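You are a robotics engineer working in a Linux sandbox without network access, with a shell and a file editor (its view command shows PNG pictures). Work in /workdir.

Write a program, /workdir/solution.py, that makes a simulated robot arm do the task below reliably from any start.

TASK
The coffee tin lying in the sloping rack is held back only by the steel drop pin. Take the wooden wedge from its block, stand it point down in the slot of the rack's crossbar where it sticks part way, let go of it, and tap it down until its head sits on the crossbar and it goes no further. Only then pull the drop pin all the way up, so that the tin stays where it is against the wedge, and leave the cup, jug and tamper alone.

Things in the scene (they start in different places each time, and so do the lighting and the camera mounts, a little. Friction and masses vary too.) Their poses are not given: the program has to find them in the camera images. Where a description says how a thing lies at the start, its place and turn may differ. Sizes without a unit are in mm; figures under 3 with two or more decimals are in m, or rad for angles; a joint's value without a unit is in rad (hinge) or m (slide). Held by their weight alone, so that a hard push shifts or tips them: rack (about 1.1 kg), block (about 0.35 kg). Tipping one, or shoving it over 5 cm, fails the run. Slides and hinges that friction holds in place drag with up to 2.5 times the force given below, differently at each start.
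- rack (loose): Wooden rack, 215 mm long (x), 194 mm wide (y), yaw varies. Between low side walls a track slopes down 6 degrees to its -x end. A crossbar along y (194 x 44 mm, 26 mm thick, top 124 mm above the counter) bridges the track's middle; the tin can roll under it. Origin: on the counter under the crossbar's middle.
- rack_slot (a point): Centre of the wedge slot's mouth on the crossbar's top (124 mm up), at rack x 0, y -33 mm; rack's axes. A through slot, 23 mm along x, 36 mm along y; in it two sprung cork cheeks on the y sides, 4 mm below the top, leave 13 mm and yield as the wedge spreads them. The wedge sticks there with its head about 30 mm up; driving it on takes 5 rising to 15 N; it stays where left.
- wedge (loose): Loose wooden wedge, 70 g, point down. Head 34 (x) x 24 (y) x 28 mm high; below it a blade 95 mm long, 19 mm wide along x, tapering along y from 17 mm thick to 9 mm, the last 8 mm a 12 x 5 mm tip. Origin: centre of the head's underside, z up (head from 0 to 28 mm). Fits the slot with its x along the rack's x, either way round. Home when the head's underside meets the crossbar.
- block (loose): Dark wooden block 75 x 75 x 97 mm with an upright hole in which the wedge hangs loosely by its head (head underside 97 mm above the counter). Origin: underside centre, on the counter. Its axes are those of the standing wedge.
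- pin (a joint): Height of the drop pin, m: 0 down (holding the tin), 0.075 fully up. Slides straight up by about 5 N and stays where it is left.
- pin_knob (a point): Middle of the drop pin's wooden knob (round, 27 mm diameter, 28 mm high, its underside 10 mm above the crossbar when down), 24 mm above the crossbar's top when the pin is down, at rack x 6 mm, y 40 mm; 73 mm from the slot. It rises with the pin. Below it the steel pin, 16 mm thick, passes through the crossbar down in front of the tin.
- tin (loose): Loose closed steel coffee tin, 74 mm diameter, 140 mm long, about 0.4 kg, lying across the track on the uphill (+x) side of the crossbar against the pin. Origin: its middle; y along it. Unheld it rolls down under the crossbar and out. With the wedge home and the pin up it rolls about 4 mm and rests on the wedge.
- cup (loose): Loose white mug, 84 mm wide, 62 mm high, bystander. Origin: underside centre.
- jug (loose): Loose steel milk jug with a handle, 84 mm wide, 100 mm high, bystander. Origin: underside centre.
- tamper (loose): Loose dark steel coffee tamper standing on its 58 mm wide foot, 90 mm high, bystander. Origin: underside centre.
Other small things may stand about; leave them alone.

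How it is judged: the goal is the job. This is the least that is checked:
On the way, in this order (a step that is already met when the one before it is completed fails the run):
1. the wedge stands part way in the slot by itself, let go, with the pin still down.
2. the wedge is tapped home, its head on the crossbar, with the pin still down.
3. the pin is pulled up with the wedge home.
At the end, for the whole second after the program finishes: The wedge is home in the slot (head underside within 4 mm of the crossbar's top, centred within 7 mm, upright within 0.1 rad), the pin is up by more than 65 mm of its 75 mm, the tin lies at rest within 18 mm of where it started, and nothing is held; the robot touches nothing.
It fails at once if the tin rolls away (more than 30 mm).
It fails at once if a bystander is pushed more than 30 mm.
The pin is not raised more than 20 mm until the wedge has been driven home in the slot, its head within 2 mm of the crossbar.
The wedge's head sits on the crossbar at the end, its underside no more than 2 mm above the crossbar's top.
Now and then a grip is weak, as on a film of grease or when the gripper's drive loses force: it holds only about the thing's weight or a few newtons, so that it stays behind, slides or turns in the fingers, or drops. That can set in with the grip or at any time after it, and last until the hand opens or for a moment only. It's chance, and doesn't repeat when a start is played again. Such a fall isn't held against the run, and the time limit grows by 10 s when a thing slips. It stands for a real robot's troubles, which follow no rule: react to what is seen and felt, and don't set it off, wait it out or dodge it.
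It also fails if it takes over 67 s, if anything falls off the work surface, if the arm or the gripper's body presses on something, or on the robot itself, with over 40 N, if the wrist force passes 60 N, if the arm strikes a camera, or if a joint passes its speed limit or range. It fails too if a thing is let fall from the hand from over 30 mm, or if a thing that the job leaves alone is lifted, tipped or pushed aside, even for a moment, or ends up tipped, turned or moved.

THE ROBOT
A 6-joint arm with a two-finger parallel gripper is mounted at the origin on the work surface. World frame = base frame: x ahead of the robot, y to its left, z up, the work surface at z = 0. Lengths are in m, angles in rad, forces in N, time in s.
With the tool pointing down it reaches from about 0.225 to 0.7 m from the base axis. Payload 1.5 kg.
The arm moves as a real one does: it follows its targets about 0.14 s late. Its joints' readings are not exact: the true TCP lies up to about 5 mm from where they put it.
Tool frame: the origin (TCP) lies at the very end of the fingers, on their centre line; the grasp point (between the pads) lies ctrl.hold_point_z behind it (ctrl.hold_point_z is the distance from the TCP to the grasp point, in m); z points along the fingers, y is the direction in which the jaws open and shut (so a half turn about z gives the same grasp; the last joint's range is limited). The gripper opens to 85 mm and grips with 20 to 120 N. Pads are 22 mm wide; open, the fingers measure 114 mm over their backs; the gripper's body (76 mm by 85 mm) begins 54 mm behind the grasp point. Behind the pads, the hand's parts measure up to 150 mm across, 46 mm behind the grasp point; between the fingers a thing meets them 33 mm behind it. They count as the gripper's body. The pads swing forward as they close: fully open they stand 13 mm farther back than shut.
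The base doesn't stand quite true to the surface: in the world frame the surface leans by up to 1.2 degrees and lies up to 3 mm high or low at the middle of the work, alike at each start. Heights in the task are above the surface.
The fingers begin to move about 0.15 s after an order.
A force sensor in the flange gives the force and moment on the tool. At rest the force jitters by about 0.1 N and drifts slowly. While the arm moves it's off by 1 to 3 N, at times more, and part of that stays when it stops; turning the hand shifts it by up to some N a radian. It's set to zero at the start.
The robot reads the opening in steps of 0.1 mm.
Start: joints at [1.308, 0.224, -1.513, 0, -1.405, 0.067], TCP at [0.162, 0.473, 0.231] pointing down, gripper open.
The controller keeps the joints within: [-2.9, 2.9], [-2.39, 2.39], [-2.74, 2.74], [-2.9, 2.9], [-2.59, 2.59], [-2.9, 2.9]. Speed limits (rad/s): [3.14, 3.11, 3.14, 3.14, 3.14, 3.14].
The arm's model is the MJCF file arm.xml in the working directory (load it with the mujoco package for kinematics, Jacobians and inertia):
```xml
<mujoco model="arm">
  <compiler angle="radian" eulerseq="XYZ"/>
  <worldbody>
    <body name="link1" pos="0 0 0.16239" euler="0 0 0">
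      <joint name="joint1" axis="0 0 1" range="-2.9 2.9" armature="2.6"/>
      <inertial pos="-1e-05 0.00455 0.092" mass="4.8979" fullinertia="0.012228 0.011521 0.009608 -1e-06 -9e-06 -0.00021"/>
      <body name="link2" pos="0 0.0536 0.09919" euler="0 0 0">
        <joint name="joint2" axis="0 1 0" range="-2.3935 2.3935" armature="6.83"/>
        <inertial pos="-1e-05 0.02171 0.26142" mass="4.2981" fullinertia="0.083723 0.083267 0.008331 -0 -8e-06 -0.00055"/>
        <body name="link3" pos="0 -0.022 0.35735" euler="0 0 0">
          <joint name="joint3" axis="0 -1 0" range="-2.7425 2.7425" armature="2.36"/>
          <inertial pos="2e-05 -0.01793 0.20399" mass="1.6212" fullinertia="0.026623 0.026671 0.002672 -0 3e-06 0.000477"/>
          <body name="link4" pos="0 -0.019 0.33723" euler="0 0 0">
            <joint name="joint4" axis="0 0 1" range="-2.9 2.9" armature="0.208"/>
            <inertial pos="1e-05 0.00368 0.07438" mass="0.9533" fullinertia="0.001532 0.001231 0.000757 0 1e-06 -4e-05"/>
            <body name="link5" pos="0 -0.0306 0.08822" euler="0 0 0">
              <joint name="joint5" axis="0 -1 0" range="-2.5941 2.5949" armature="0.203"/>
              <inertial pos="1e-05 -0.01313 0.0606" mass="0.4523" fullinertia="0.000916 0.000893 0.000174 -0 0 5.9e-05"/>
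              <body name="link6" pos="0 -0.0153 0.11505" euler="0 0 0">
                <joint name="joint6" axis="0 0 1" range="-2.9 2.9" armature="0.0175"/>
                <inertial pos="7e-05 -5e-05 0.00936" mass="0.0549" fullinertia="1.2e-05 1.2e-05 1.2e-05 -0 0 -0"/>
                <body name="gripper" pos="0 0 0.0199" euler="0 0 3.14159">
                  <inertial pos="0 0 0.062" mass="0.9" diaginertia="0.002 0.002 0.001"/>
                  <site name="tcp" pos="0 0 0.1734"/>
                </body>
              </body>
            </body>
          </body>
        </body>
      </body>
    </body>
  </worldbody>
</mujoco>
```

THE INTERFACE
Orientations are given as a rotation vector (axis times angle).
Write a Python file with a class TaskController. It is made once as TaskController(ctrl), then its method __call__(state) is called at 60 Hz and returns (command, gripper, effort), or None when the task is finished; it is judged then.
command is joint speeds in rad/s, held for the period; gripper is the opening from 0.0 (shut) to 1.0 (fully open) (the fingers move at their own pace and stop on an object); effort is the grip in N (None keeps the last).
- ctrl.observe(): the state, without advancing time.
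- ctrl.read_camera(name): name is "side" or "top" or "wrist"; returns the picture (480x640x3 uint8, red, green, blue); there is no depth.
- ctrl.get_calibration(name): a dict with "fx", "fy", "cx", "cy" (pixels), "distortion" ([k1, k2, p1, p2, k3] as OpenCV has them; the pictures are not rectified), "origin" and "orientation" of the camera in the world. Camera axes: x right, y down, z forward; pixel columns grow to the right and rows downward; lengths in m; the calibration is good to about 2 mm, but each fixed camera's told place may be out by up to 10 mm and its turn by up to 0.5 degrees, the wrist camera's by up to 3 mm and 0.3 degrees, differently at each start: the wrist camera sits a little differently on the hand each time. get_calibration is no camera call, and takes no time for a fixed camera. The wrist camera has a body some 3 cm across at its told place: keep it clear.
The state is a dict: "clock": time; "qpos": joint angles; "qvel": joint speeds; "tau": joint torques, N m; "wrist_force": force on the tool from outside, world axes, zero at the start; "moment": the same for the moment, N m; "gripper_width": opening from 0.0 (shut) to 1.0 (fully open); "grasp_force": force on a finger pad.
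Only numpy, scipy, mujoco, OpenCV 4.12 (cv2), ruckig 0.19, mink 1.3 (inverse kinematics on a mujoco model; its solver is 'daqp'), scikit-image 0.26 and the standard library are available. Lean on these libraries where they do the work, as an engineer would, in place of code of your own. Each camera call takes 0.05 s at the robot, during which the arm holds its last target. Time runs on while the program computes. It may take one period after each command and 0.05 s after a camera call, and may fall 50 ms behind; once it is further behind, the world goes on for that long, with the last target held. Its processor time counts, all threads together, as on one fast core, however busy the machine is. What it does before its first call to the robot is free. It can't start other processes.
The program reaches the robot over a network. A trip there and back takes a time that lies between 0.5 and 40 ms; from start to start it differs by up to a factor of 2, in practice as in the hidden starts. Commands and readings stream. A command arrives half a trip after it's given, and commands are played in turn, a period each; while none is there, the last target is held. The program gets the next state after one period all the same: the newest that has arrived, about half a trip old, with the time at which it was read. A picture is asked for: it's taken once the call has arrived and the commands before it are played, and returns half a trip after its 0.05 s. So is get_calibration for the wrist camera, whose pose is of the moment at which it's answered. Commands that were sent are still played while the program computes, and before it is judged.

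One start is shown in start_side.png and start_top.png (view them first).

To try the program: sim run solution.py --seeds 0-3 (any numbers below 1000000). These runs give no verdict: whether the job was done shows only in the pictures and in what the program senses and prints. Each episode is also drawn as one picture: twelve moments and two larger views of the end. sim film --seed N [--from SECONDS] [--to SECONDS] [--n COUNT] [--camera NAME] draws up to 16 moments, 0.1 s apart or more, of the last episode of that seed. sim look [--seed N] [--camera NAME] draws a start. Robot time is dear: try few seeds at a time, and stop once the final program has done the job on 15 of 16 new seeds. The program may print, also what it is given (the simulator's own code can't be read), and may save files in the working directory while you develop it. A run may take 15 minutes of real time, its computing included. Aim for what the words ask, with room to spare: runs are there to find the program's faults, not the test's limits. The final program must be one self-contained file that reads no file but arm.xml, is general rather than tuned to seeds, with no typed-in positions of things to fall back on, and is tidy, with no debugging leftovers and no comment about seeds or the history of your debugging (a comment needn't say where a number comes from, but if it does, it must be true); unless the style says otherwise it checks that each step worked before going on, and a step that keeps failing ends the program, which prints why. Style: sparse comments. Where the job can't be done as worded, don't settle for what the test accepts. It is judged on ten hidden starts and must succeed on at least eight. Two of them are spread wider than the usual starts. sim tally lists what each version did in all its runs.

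View /workdir/start_side.png

View /workdir/start_top.png

```bash
cd /workdir; ls -la; cat arm.xml | head -5; sim --help; sim run --help; sim look --help; sim film --help; nproc
```

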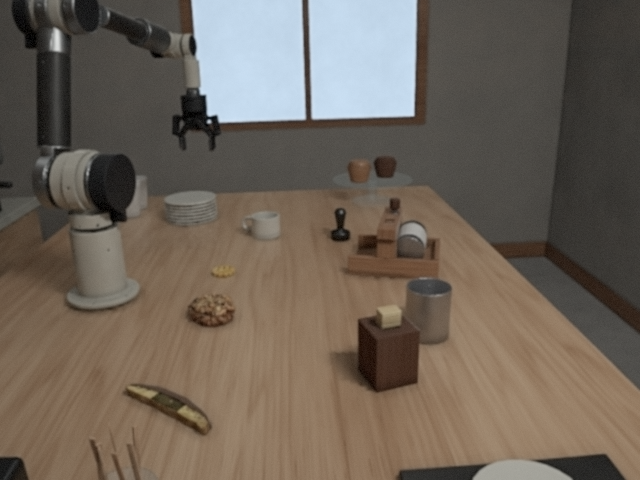

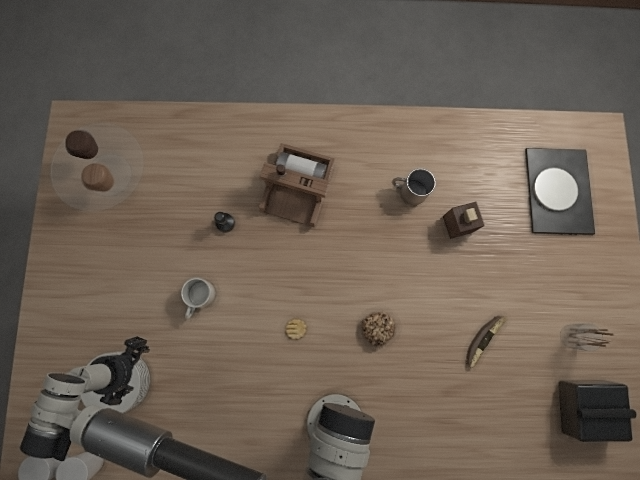

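```text
total 740
drwxr-xr-x  3 agent agent   4096 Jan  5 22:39 .
drwxr-xr-x 23 root  root    4096 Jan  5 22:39 ..
-rw-r--r--  1 agent agent   2072 Jan  1  1970 arm.xml
drwxr-xr-x  2 agent agent   4096 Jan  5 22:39 pics
-rw-r--r--  1 agent agent 367665 Jan  1  1970 start_side.png
-rw-r--r--  1 agent agent 369152 Jan  1  1970 start_top.png
<mujoco model="arm">
  <compiler angle="radian" eulerseq="XYZ"/>
  <worldbody>
    <body name="link1" pos="0 0 0.16239" euler="0 0 0">
      <joint name="joint1" axis="0 0 1" range="-2.9 2.9" armature="2.6"/>
usage: sim [-h] {run,look,film,tally} ...

positional arguments:
  {run,look,film,tally}

options:
  -h, --help            show this help message and exit
usage: sim run [-h] [--seeds SEEDS] [--film] program

positional arguments:
  program

options:
  -h, --help     show this help message and exit
  --seeds SEEDS
  --film
usage: sim look [-h] [--seed SEED] [--camera CAMERA]

options:
  -h, --help       show this help message and exit
  --seed SEED
  --camera CAMERA
usage: sim film [-h] [--seed SEED] [--from START] [--to STOP] [--n N]
                [--camera CAMERA]

options:
  -h, --help       show this help message and exit
  --seed SEED
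  --from START
  --to STOP
  --n N
  --camera CAMERA
4
```

```bash
cd /workdir; for s in 0 1 2 3 4 5 6 7 8 9 10 11; do sim look --seed $s --camera top; done; sim look --seed 0 --camera wrist; sim look --seed 1; ls pics; sim tally
```

```text
picture: /workdir/pics/look_1.png
picture: /workdir/pics/look_2.png
picture: /workdir/pics/look_3.png
picture: /workdir/pics/look_4.png
picture: /workdir/pics/look_5.png
picture: /workdir/pics/look_6.png
picture: /workdir/pics/look_7.png
picture: /workdir/pics/look_8.png
picture: /workdir/pics/look_9.png
picture: /workdir/pics/look_10.png
picture: /workdir/pics/look_11.png
picture: /workdir/pics/look_12.png
picture: /workdir/pics/look_13.png
picture: /workdir/pics/look_14.png
look_1.png
look_10.png
look_11.png
look_12.png
look_13.png
look_14.png
look_2.png
look_3.png
look_4.png
look_5.png
look_6.png
look_7.png
look_8.png
look_9.png
no runs yet
```

```bash
cd /workdir; python -c "
import cv2,numpy as np
I=[cv2.imread(f'pics/look_{i}.png') for i in range(1,15)]
print([i.shape for i in I])
cv2.imwrite('m.png',np.vstack([np.hstack(I[r*3:r*3+3]) for r in range(4)]))"
```

View /workdir/m.png

View /workdir/pics/look_13.png

```text
[(480, 640, 3), (480, 640, 3), (480, 640, 3), (480, 640, 3), (480, 640, 3), (480, 640, 3), (480, 640, 3), (480, 640, 3), (480, 640, 3), (480, 640, 3), (480, 640, 3), (480, 640, 3), (480, 640, 3), (480, 640, 3)]
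```

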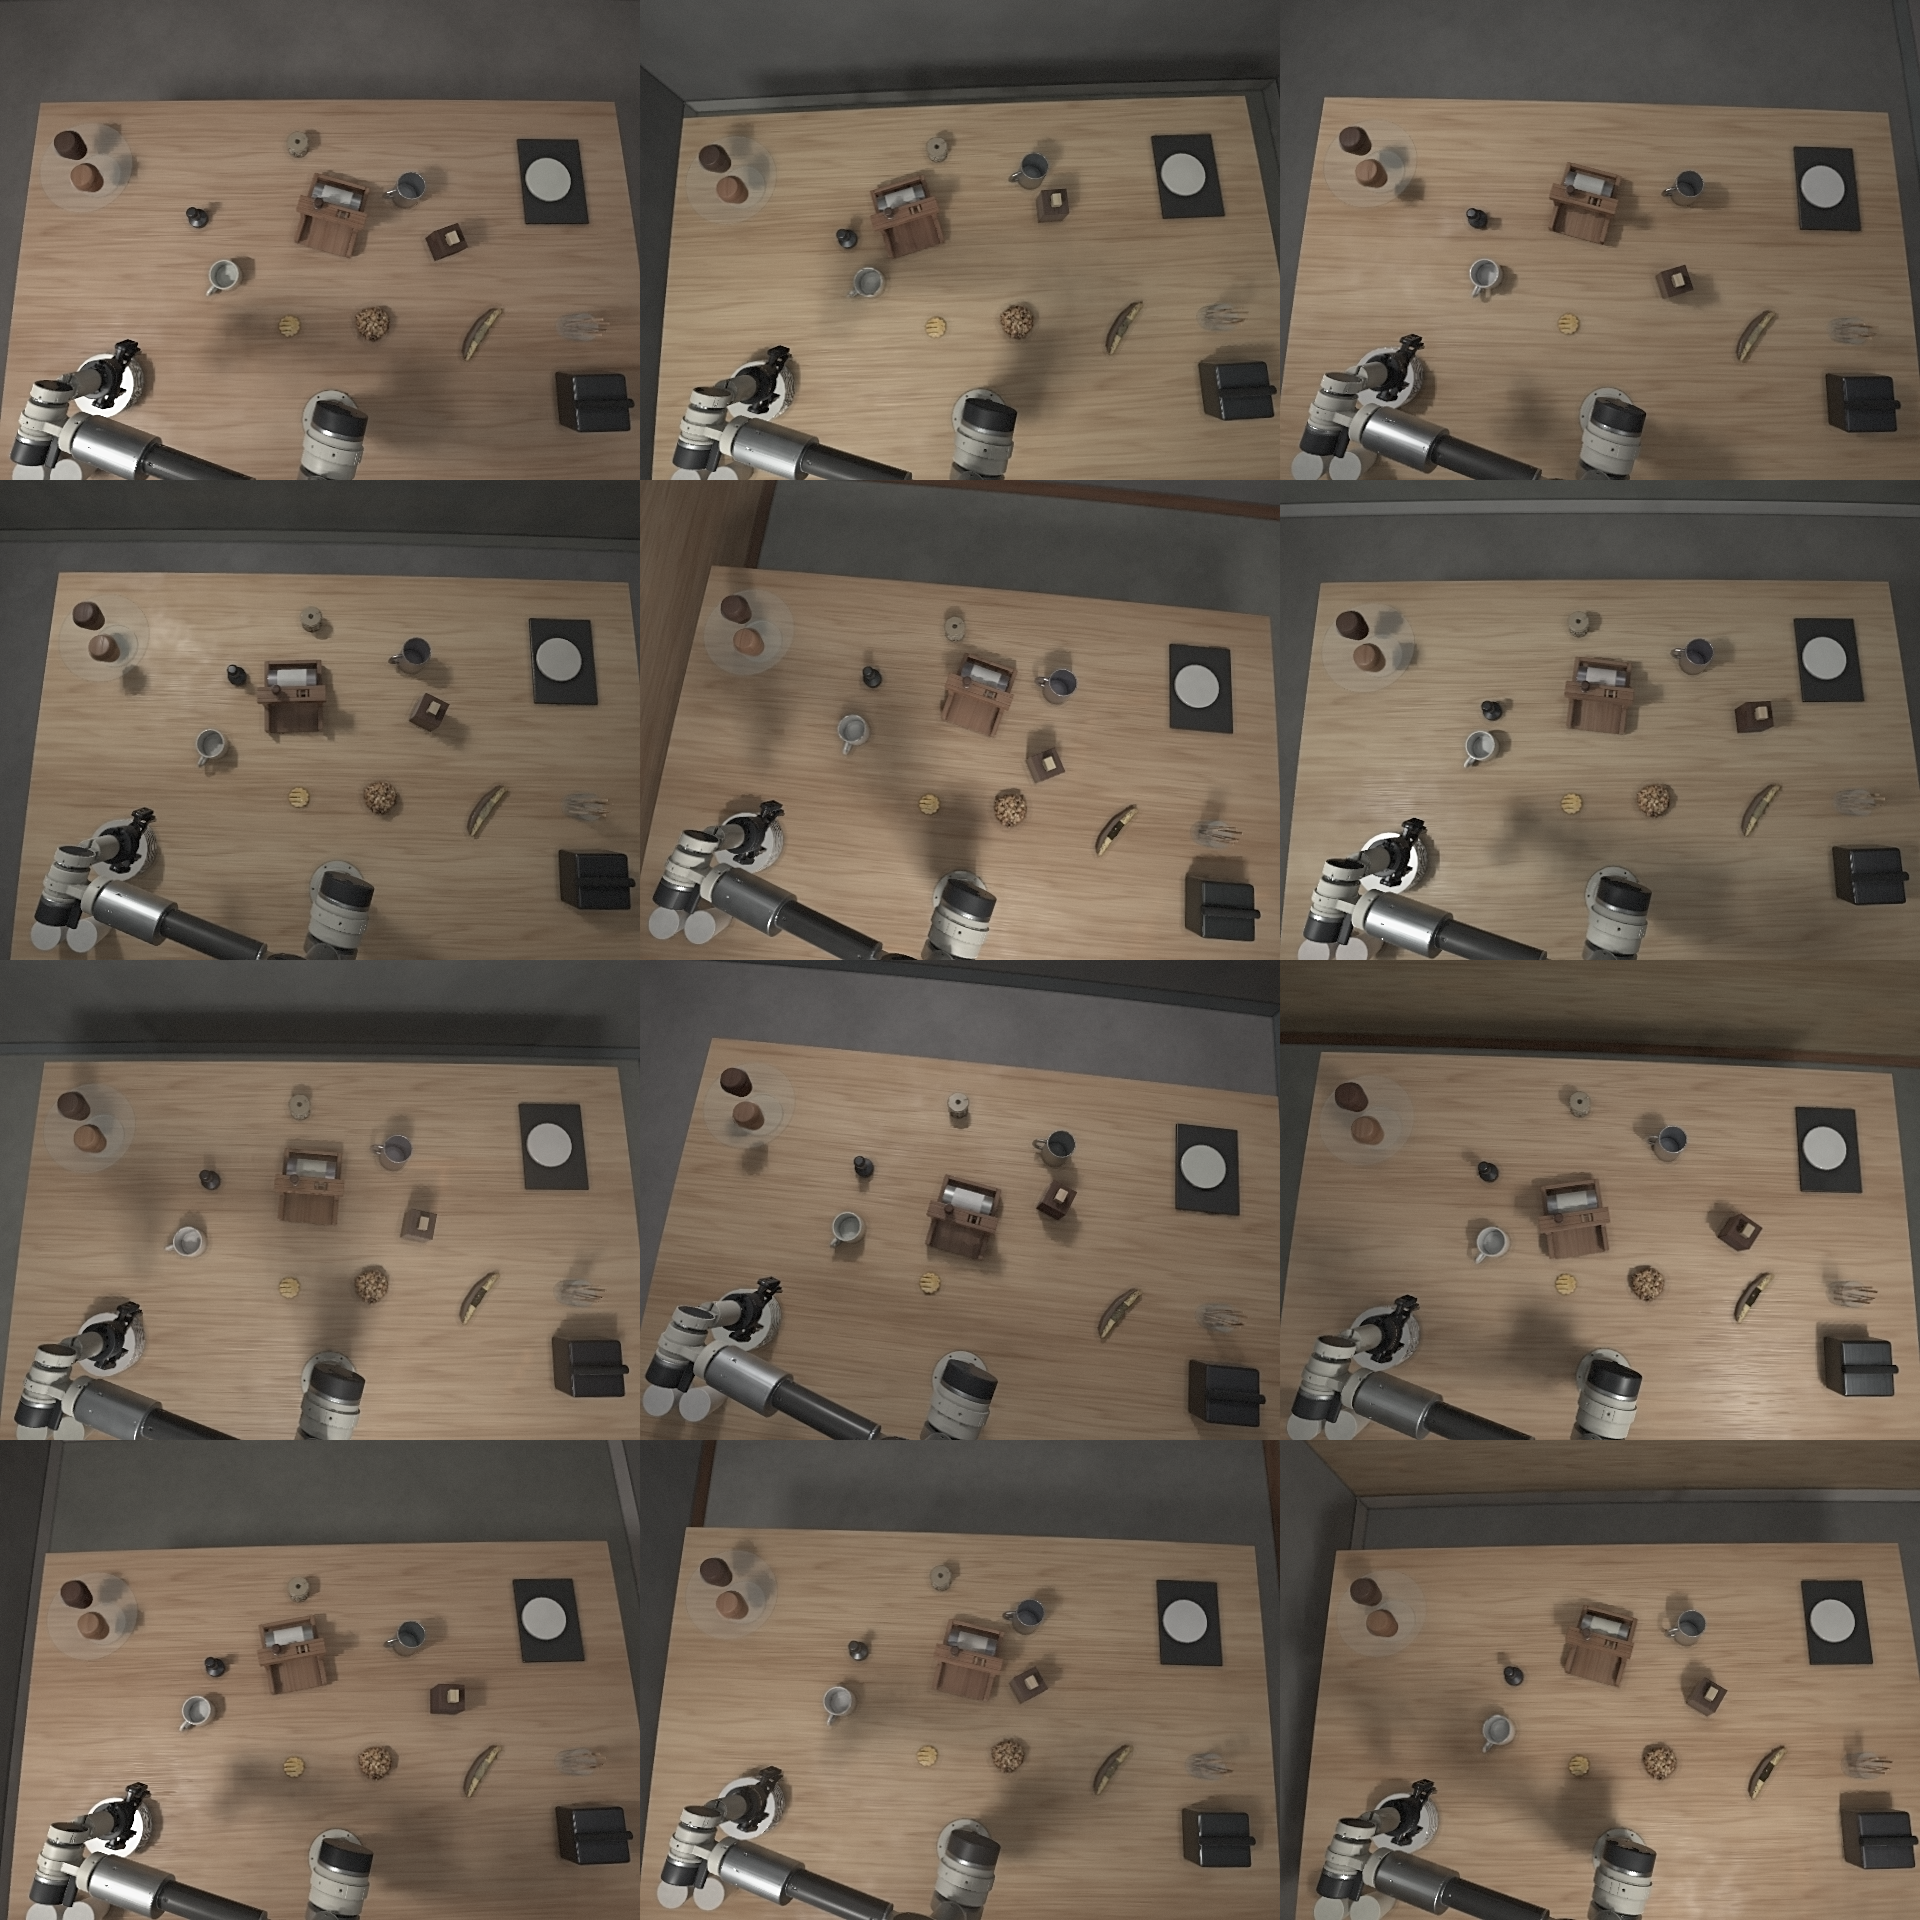

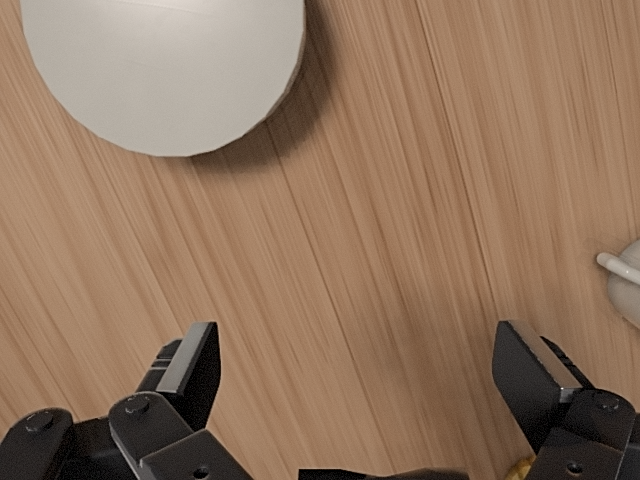

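```bash
cd /workdir; mkdir -p d; cat > probe.py <<'E'
import numpy as np, pickle, mujoco, time
from scipy.spatial.transform import Rotation as Rot
class TaskController:
    def __init__(s,c):
        s.c=c
    def __call__(s,st):
        c=s.c
        print(st,c.hold_point_z)
        D={n:(c.read_camera(n),c.get_calibration(n)) for n in('top','side','wrist')}
        for n in D: print(n,D[n][1])
        m=mujoco.MjModel.from_xml_path('arm.xml');d=mujoco.MjData(m);d.qpos[:]=st['qpos'];mujoco.mj_kinematics(m,d)
        p=d.site_xpos[0];R=d.site_xmat[0].reshape(3,3);k=D['wrist'][1]
        print(p,R,R.T@(np.array(k['origin'])-p),R.T@Rot.from_rotvec(k['orientation']).as_matrix(),sep='\n')
        pickle.dump(D,open(f'd/probe_{int(time.time()*1000)}.pk','wb'))
        return None
E
sim run probe.py --seeds 0-1; ls d
```

```text
seed 0: ran (1.47 s)
  peaks (forces smoothed over 0.04 s; joint_speed as a share of its limit): {'wrist_N': 0.02, 'joint_speed': 0.0}
  printed:
    {'clock': 0.0, 'qpos': array([ 1.30759735e+00,  2.24351201e-01, -1.51384883e+00,  1.24602240e-04,
           -1.40459921e+00,  6.65656663e-02]), 'qvel': array([ 0.00045272, -0.00020485, -0.00122402, -0.00053459, -0.00084212,
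           -0.00048371]), 'tau': array([-1.91806257e-01, -1.81520840e+01,  1.26821115e+01, -6.24226460e-01,
           -6.62689843e-03,  4.68544204e-03]), 'wrist_force': array([0., 0., 0.]), 'moment': array([-2.82509628e-05, -3.97500072e-04,  2.40451927e-04]), 'grasp_force': 0.0, 'gripper_width': 1.000526932084309} 0.0187
    top {'fx': 429.39245413600486, 'fy': 429.39245413600486, 'cx': 320.8389845692442, 'cy': 239.37915197765352, 'distortion': array([-0.03739858,  0.        ,  0.        ,  0.        ,  0.        ]), 'origin': array([0.28740413, 0.02159497, 1.27770942]), 'orientation': array([-2.11317002,  2.13585069, -0.18754746])}
    side {'fx': 546.7768889514141, 'fy': 546.7768889514141, 'cx': 316.2201154154717, 'cy': 243.5349099340439, 'distortion': array([-0.07472942,  0.        ,  0.        ,  0.        ,  0.        ]), 'origin': array([ 0.43428553, -1.14471911,  0.49742446]), 'orientation': array([-1.89006817,  0.0580153 , -0.03588067])}
    wrist {'fx': 471.5076998756601, 'fy': 471.5076998756601, 'cx': 322.7644594358899, 'cy': 232.13561648669557, 'distortion': array([-0.06052883,  0.        ,  0.        ,  0.        ,  0.        ]), 'origin': array([0.1759719 , 0.54851219, 0.37397437]), 'orientation': array([ 2.80653725, -0.46815198, -0.07029394])}
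    [0.1618457  0.47280519 0.2307292 ]
    [[ 3.23837159e-01  9.46112735e-01 -4.32572562e-04]
     [ 9.46112057e-01 -3.23837445e-01 -1.13306599e-03]
     [-1.21209135e-03 -4.23332459e-05 -9.99999265e-01]]
    [ 0.07602827 -0.01115785 -0.14333696]
    [[-7.54052890e-04 -9.55846096e-01 -2.93866758e-01]
     [ 9.99999678e-01 -8.01774497e-04  4.19250415e-05]
     [-2.75688760e-04 -2.93866632e-01  9.55846393e-01]]
seed 1: ran (1.46 s)
  peaks (forces smoothed over 0.04 s; joint_speed as a share of its limit): {'wrist_N': 0.02, 'joint_speed': 0.0}
  printed:
    {'clock': 0.0, 'qpos': array([ 1.30761331e+00,  2.24365824e-01, -1.51387108e+00,  1.08720113e-04,
           -1.40459471e+00,  6.66078699e-02]), 'qvel': array([-4.68524577e-04,  4.44559163e-04, -1.02753589e-03, -3.55874465e-05,
            1.72141962e-03,  6.78688797e-04]), 'tau': array([-1.89283709e-01, -1.81673379e+01,  1.26878688e+01, -6.22498946e-01,
            6.22744409e-03,  1.08649944e-02]), 'wrist_force': array([0., 0., 0.]), 'moment': array([0.00460725, 0.00307132, 0.00173606]), 'grasp_force': 0.0, 'gripper_width': 1.000526932084309} 0.0187
    top {'fx': 429.39245413600486, 'fy': 429.39245413600486, 'cx': 320.8389845692442, 'cy': 239.37915197765352, 'distortion': array([-0.03739858,  0.        ,  0.        ,  0.        ,  0.        ]), 'origin': array([0.26513837, 0.03355009, 1.29590989]), 'orientation': array([-2.06999244,  2.16057074, -0.18495187])}
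    side {'fx': 546.7768889514141, 'fy': 546.7768889514141, 'cx': 316.2201154154717, 'cy': 243.5349099340439, 'distortion': array([-0.07472942,  0.        ,  0.        ,  0.        ,  0.        ]), 'origin': array([ 0.43411907, -1.13091154,  0.51242389]), 'orientation': array([-1.90481418,  0.09357671, -0.01134368])}
    wrist {'fx': 471.5076998756601, 'fy': 471.5076998756601, 'cx': 322.7644594358899, 'cy': 232.13561648669557, 'distortion': array([-0.06052883,  0.        ,  0.        ,  0.        ,  0.        ]), 'origin': array([0.17597414, 0.54851145, 0.37397936]), 'orientation': array([ 2.80653743, -0.46815188, -0.07029415])}
    [0.1618409  0.47279939 0.2307133 ]
    [[ 3.23859497e-01  9.46105092e-01 -4.25850949e-04]
     [ 9.46104371e-01 -3.23859776e-01 -1.16840048e-03]
     [-1.24334564e-03 -2.45018522e-05 -9.99999227e-01]]
    [ 0.07603056 -0.01115207 -0.14336043]
    [[-7.30375707e-04 -9.55855339e-01 -2.93836754e-01]
     [ 9.99999700e-01 -7.73850766e-04  3.16975264e-05]
     [-2.57684047e-04 -2.93836642e-01  9.55855617e-01]]
2 run
probe_1799214403189.pk
probe_1799214403222.pk
```

```bash
cd /workdir; python -c "
import cv2,numpy as np
I=[cv2.resize(cv2.imread(f'pics/look_{i}.png')[140:320,220:490],None,fx=3,fy=3,interpolation=cv2.INTER_CUBIC) for i in (1,4,7,9,11,8)]
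cv2.imwrite('m.png',np.vstack([np.hstack(I[r*2:r*2+2]) for r in range(3)]))"; sim tally
```

View /workdir/m.png

```text
version 1, probe.py: 2 runs, on seeds 0-1; peak wrist force 0 N, highest fall 0 mm, largest shift of a thing to be left alone 0 mm
The program as it stands hasn't run.
```

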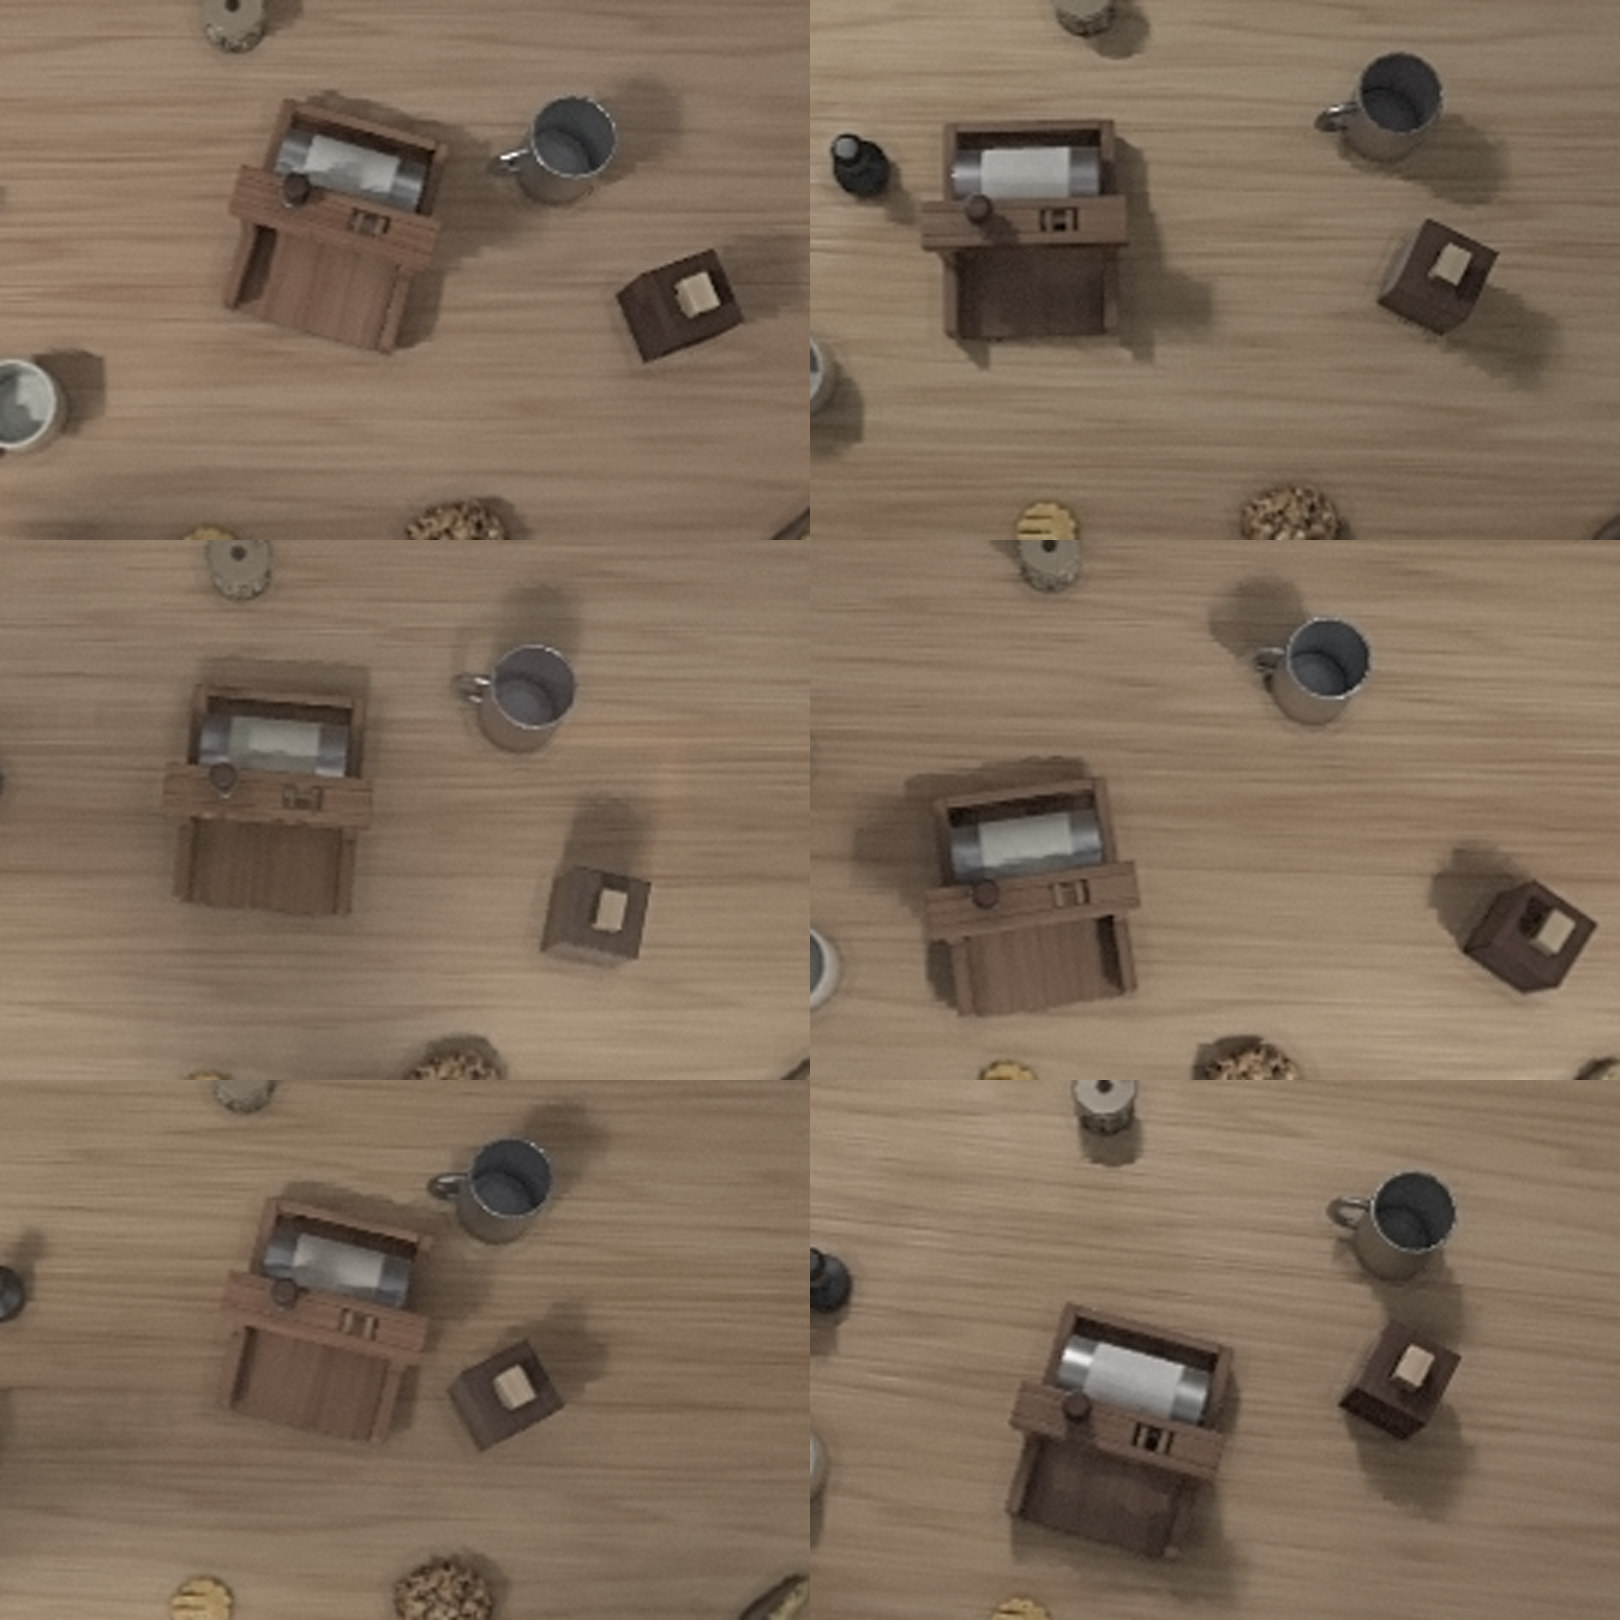

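```bash
cd /workdir; cat > t1.py <<'E'
import cv2,numpy as np
rows=[]
for i in (1,4,7,9,5):
    im=cv2.imread(f'pics/look_{i}.png')[120:360,170:500]
    f=np.log(cv2.GaussianBlur(im.astype(np.float32),(0,0),1)+4)
    b,g,r=f[...,0],f[...,1],f[...,2]
    red=(r-g)-(g-b); sat=r-b
    print(np.median(red),np.median(sat))
    v=lambda a:cv2.cvtColor(np.clip(a*255,0,255).astype(np.uint8),cv2.COLOR_GRAY2BGR)
    rows.append(np.hstack([im,v((red-np.median(red))/.25+.2),v(sat/.8)]))
cv2.imwrite('m.png',np.vstack(rows))
E
python t1.py
```

View /workdir/m.png

```text
-0.00823307 0.34991384
-0.052360296 0.33413982
-0.030900478 0.3288026
-0.03156805 0.33956265
-0.035051346 0.35511255
```

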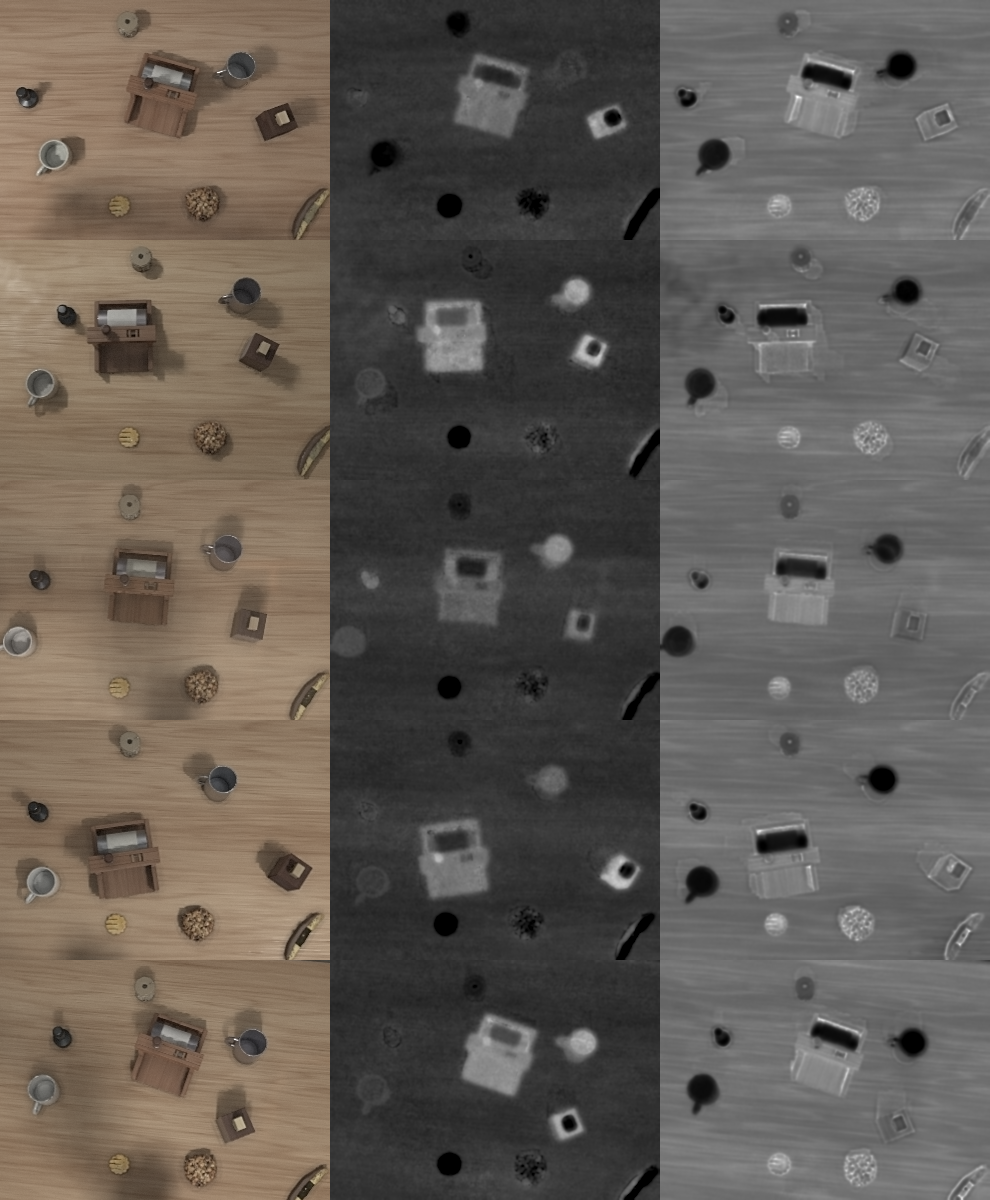

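```bash
cd /workdir; cat > base.py <<'E'
import cv2
import mink
import mujoco
import numpy as np
import ruckig
from scipy.spatial.transform import Rotation

cv2.setNumThreads(1)
DT = 1 / 60
UP = np.array([0.0, 0.0, 1.0])
FLIP = np.diag([1.0, -1.0, -1.0])


def rot(vector):
    return cv2.Rodrigues(np.array(vector, float))[0]


def rotvec(matrix):
    return Rotation.from_matrix(matrix).as_rotvec()


class Pose:
    def __init__(self, p=(0, 0, 0), R=np.eye(3)):
        self.p, self.R = np.array(p, float), np.array(R, float)

    def __call__(self, points):
        return np.asarray(points, float) @ self.R.T + self.p

    def __matmul__(self, other):
        return Pose(self(other.p), self.R @ other.R)

    def inv(self):
        return Pose(-self.p @ self.R, self.R.T)

    def moved(self, shift):
        return Pose(self.p + shift, self.R)

    @property
    def yaw(self):
        return np.arctan2(self.R[1, 0], self.R[0, 0])


class View:
    def __init__(self, image, cal):
        self.image, self.cal = image, cal
        self.pose = Pose(cal["origin"], rot(cal["orientation"]))
        self.focal = np.array([cal["fx"], cal["fy"]])
        self.centre = np.array([cal["cx"], cal["cy"]])
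        self.distortion = cal["distortion"]
        r, g, b = cv2.split(cv2.log(cv2.GaussianBlur(image.astype(np.float32), (0, 0), 0.8) + 4))
        self.colour = cv2.merge([0.3 * r + 0.6 * g + 0.1 * b, r - 2 * g + b, r - b])

    def project(self, points):
        c = (points - self.pose.p) @ self.pose.R
        n = c[..., :2] / np.maximum(c[..., 2:], 0.01)
        r2 = np.minimum((n * n).sum(-1, keepdims=True), 2.0)
        k1, k2, _, _, k3 = self.distortion
        return n * (1 + r2 * (k1 + r2 * (k2 + r2 * k3))) * self.focal + self.centre

    def sample(self, pixels):
        return cv2.remap(self.colour, pixels.astype(np.float32), None, cv2.INTER_LINEAR, borderMode=cv2.BORDER_REPLICATE)

    def plan(self, xs, ys, z):
        grid = np.stack(np.meshgrid(xs, ys, [z], indexing="ij"), -1)[:, :, 0]
        return self.sample(self.project(grid)), grid

CELL = 0.004
XS, YS = np.arange(0.05, 0.85, CELL), np.arange(-0.65, 0.65, CELL)

def kernel_axes(radius, cell, yaw):
    n = int(radius / cell)
    x, y = np.mgrid[-n:n + 1, -n:n + 1] * cell
    return x * np.cos(yaw) + y * np.sin(yaw), y * np.cos(yaw) - x * np.sin(yaw)

def mean_under(image, mask):
    return cv2.filter2D(image, -1, (mask / mask.sum()).astype(np.float32))

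def spot_rack(view):
    plan, grid = view.plan(XS, YS, 0.07)
    red, sat = plan[..., 1], plan[..., 2]
    grey = np.clip(1.6 - 2 * sat / np.median(sat), 0, 1)
    red = np.clip((red - np.median(red)) / 0.05, 0, 1) * (1 - grey)
    best = (-1, None)
    for yaw in np.radians(np.arange(-180, 180, 6)):
        x, y = kernel_axes(0.18, CELL, yaw)
        body = (abs(x) < 0.107) & (abs(y) < 0.088)
        tin = (abs(x - 0.058) < 0.024) & (abs(y) < 0.07)
        rim = (abs(x) < 0.13) & (abs(y) < 0.115) & ~body
        score = np.maximum(mean_under(red, body & ~tin) - mean_under(red, rim), 0) * mean_under(grey, tin)
        at = np.unravel_index(score.argmax(), score.shape)
        if score[at] > best[0]:
            best = (score[at], Pose(grid[at] * [1, 1, 0], rot(yaw * UP)))
    return best

def spot_block(view):
    plan, grid = view.plan(XS, YS, 0.125)
    low, _ = view.plan(XS, YS, 0.097)
    counter = np.median(plan, (0, 1))
    r = np.hypot(*kernel_axes(0.04, CELL, 0))
    head, ring = mean_under(plan, r < 0.01), mean_under(low, (r > 0.024) & (r < 0.036))
    cues = [(head - ring)[..., 0], (counter - ring)[..., 0], (ring - head)[..., 1]*5, (ring - counter)[..., 1]*5, head[...,2]/counter[2]]
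    score = np.prod(np.clip(cues, 0, 0.7), 0)
    at = np.unravel_index(score.argmax(), score.shape)
    s=score[at]; score[np.linalg.norm(grid-grid[at],axis=-1)<.05]=0
    return s, Pose(grid[at] * [1, 1, 0]), score.max()


class Arm:
    def __init__(self):
        self.model = mujoco.MjModel.from_xml_path("arm.xml")
        self.data = mujoco.MjData(self.model)
        self.config = mink.Configuration(self.model)
        self.task = mink.FrameTask("tcp", "site", 1.0, 0.3)
        self.limits = [mink.ConfigurationLimit(self.model, min_distance_from_limits=0.03)]

    def forward(self, q):
        self.data.qpos[:] = q
        mujoco.mj_kinematics(self.model, self.data)
        return Pose(self.data.site_xpos[0], self.data.site_xmat[0].reshape(3, 3))

    def inverse(self, pose, q, steps=2):
        self.config.update(q)
        self.task.set_target(mink.SE3.from_rotation_and_translation(mink.SO3.from_matrix(pose.R), pose.p))
        for _ in range(steps):
            self.config.integrate_inplace(mink.solve_ik(self.config, [self.task], 1.0, "daqp", 1e-6, limits=self.limits), 1.0)
        return self.config.q
E
cat > t2.py <<'E'
from base import *
import pickle,glob,time
D=pickle.load(open(sorted(glob.glob('d/probe*'))[0],'rb'))
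out=[]
for i in range(1,13):
    im=cv2.imread(f'pics/look_{i}.png');v=View(im[...,::-1],D['top'][1])
    t=time.time();s,r=spot_rack(v);t1=time.time();sb,b,s2=spot_block(v)
    print(i,round(s,2),r.p.round(3),round(r.yaw,2),sb,s2,b.p.round(3),round(t1-t,2),round(time.time()-t1,2))
a=Arm();q=np.array([1.308, 0.224, -1.513, 0, -1.405, 0.067]);P=a.forward(q).moved([.01,0,0]);t=time.time();q2=a.inverse(P,q);print(time.time()-t,a.forward(q2).p-P.p)
E
python t2.py
```

```text
1 0.66 [0.574 0.01  0.   ] -0.31 0.058185242 0.0013154596 [ 0.482 -0.322  0.   ] 0.52 0.03
2 0.51 [0.578 0.202 0.   ] 0.31 0.0837925 0.008799012 [ 0.594 -0.23   0.   ] 0.52 0.03
3 0.6 [0.614 0.09  0.   ] -0.31 0.11106748 0.007786169 [ 0.37  -0.162  0.   ] 0.53 0.03
4 0.67 [0.574 0.126 0.   ] 0.0 0.11154852 0.0045752833 [ 0.51 -0.27  0.  ] 0.51 0.03
5 0.67 [ 0.574 -0.01   0.   ] -0.42 0.08163658 0.0023707263 [ 0.358 -0.19   0.   ] 0.52 0.03
6 0.63 [0.574 0.05  0.   ] -0.21 0.07885236 0.010542052 [ 0.49  -0.398  0.   ] 0.53 0.03
7 0.46 [0.538 0.078 0.   ] -0.1 0.016448924 0.0010570064 [ 0.414 -0.234  0.   ] 0.5 0.03
8 0.67 [0.446 0.042 0.   ] -0.31 0.10032341 0.005634596 [ 0.49  -0.234  0.   ] 0.5 0.03
9 0.59 [0.442 0.126 0.   ] 0.1 0.1039188 0.0012636016 [ 0.386 -0.35   0.   ] 0.52 0.03
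10 0.57 [0.578 0.13  0.   ] 0.1 0.09497795 0.0010846624 [ 0.43  -0.322  0.   ] 0.56 0.03
11 0.59 [0.558 0.026 0.   ] -0.31 0.07810647 0.002680631 [ 0.478 -0.15   0.   ] 0.56 0.03
12 0.6 [0.606 0.046 0.   ] -0.31 0.05884077 0.002528499 [ 0.438 -0.258  0.   ] 0.51 0.03
0.0007107257843017578 [-1.26706554e-08 -5.88147281e-09 -1.14123188e-08]
```

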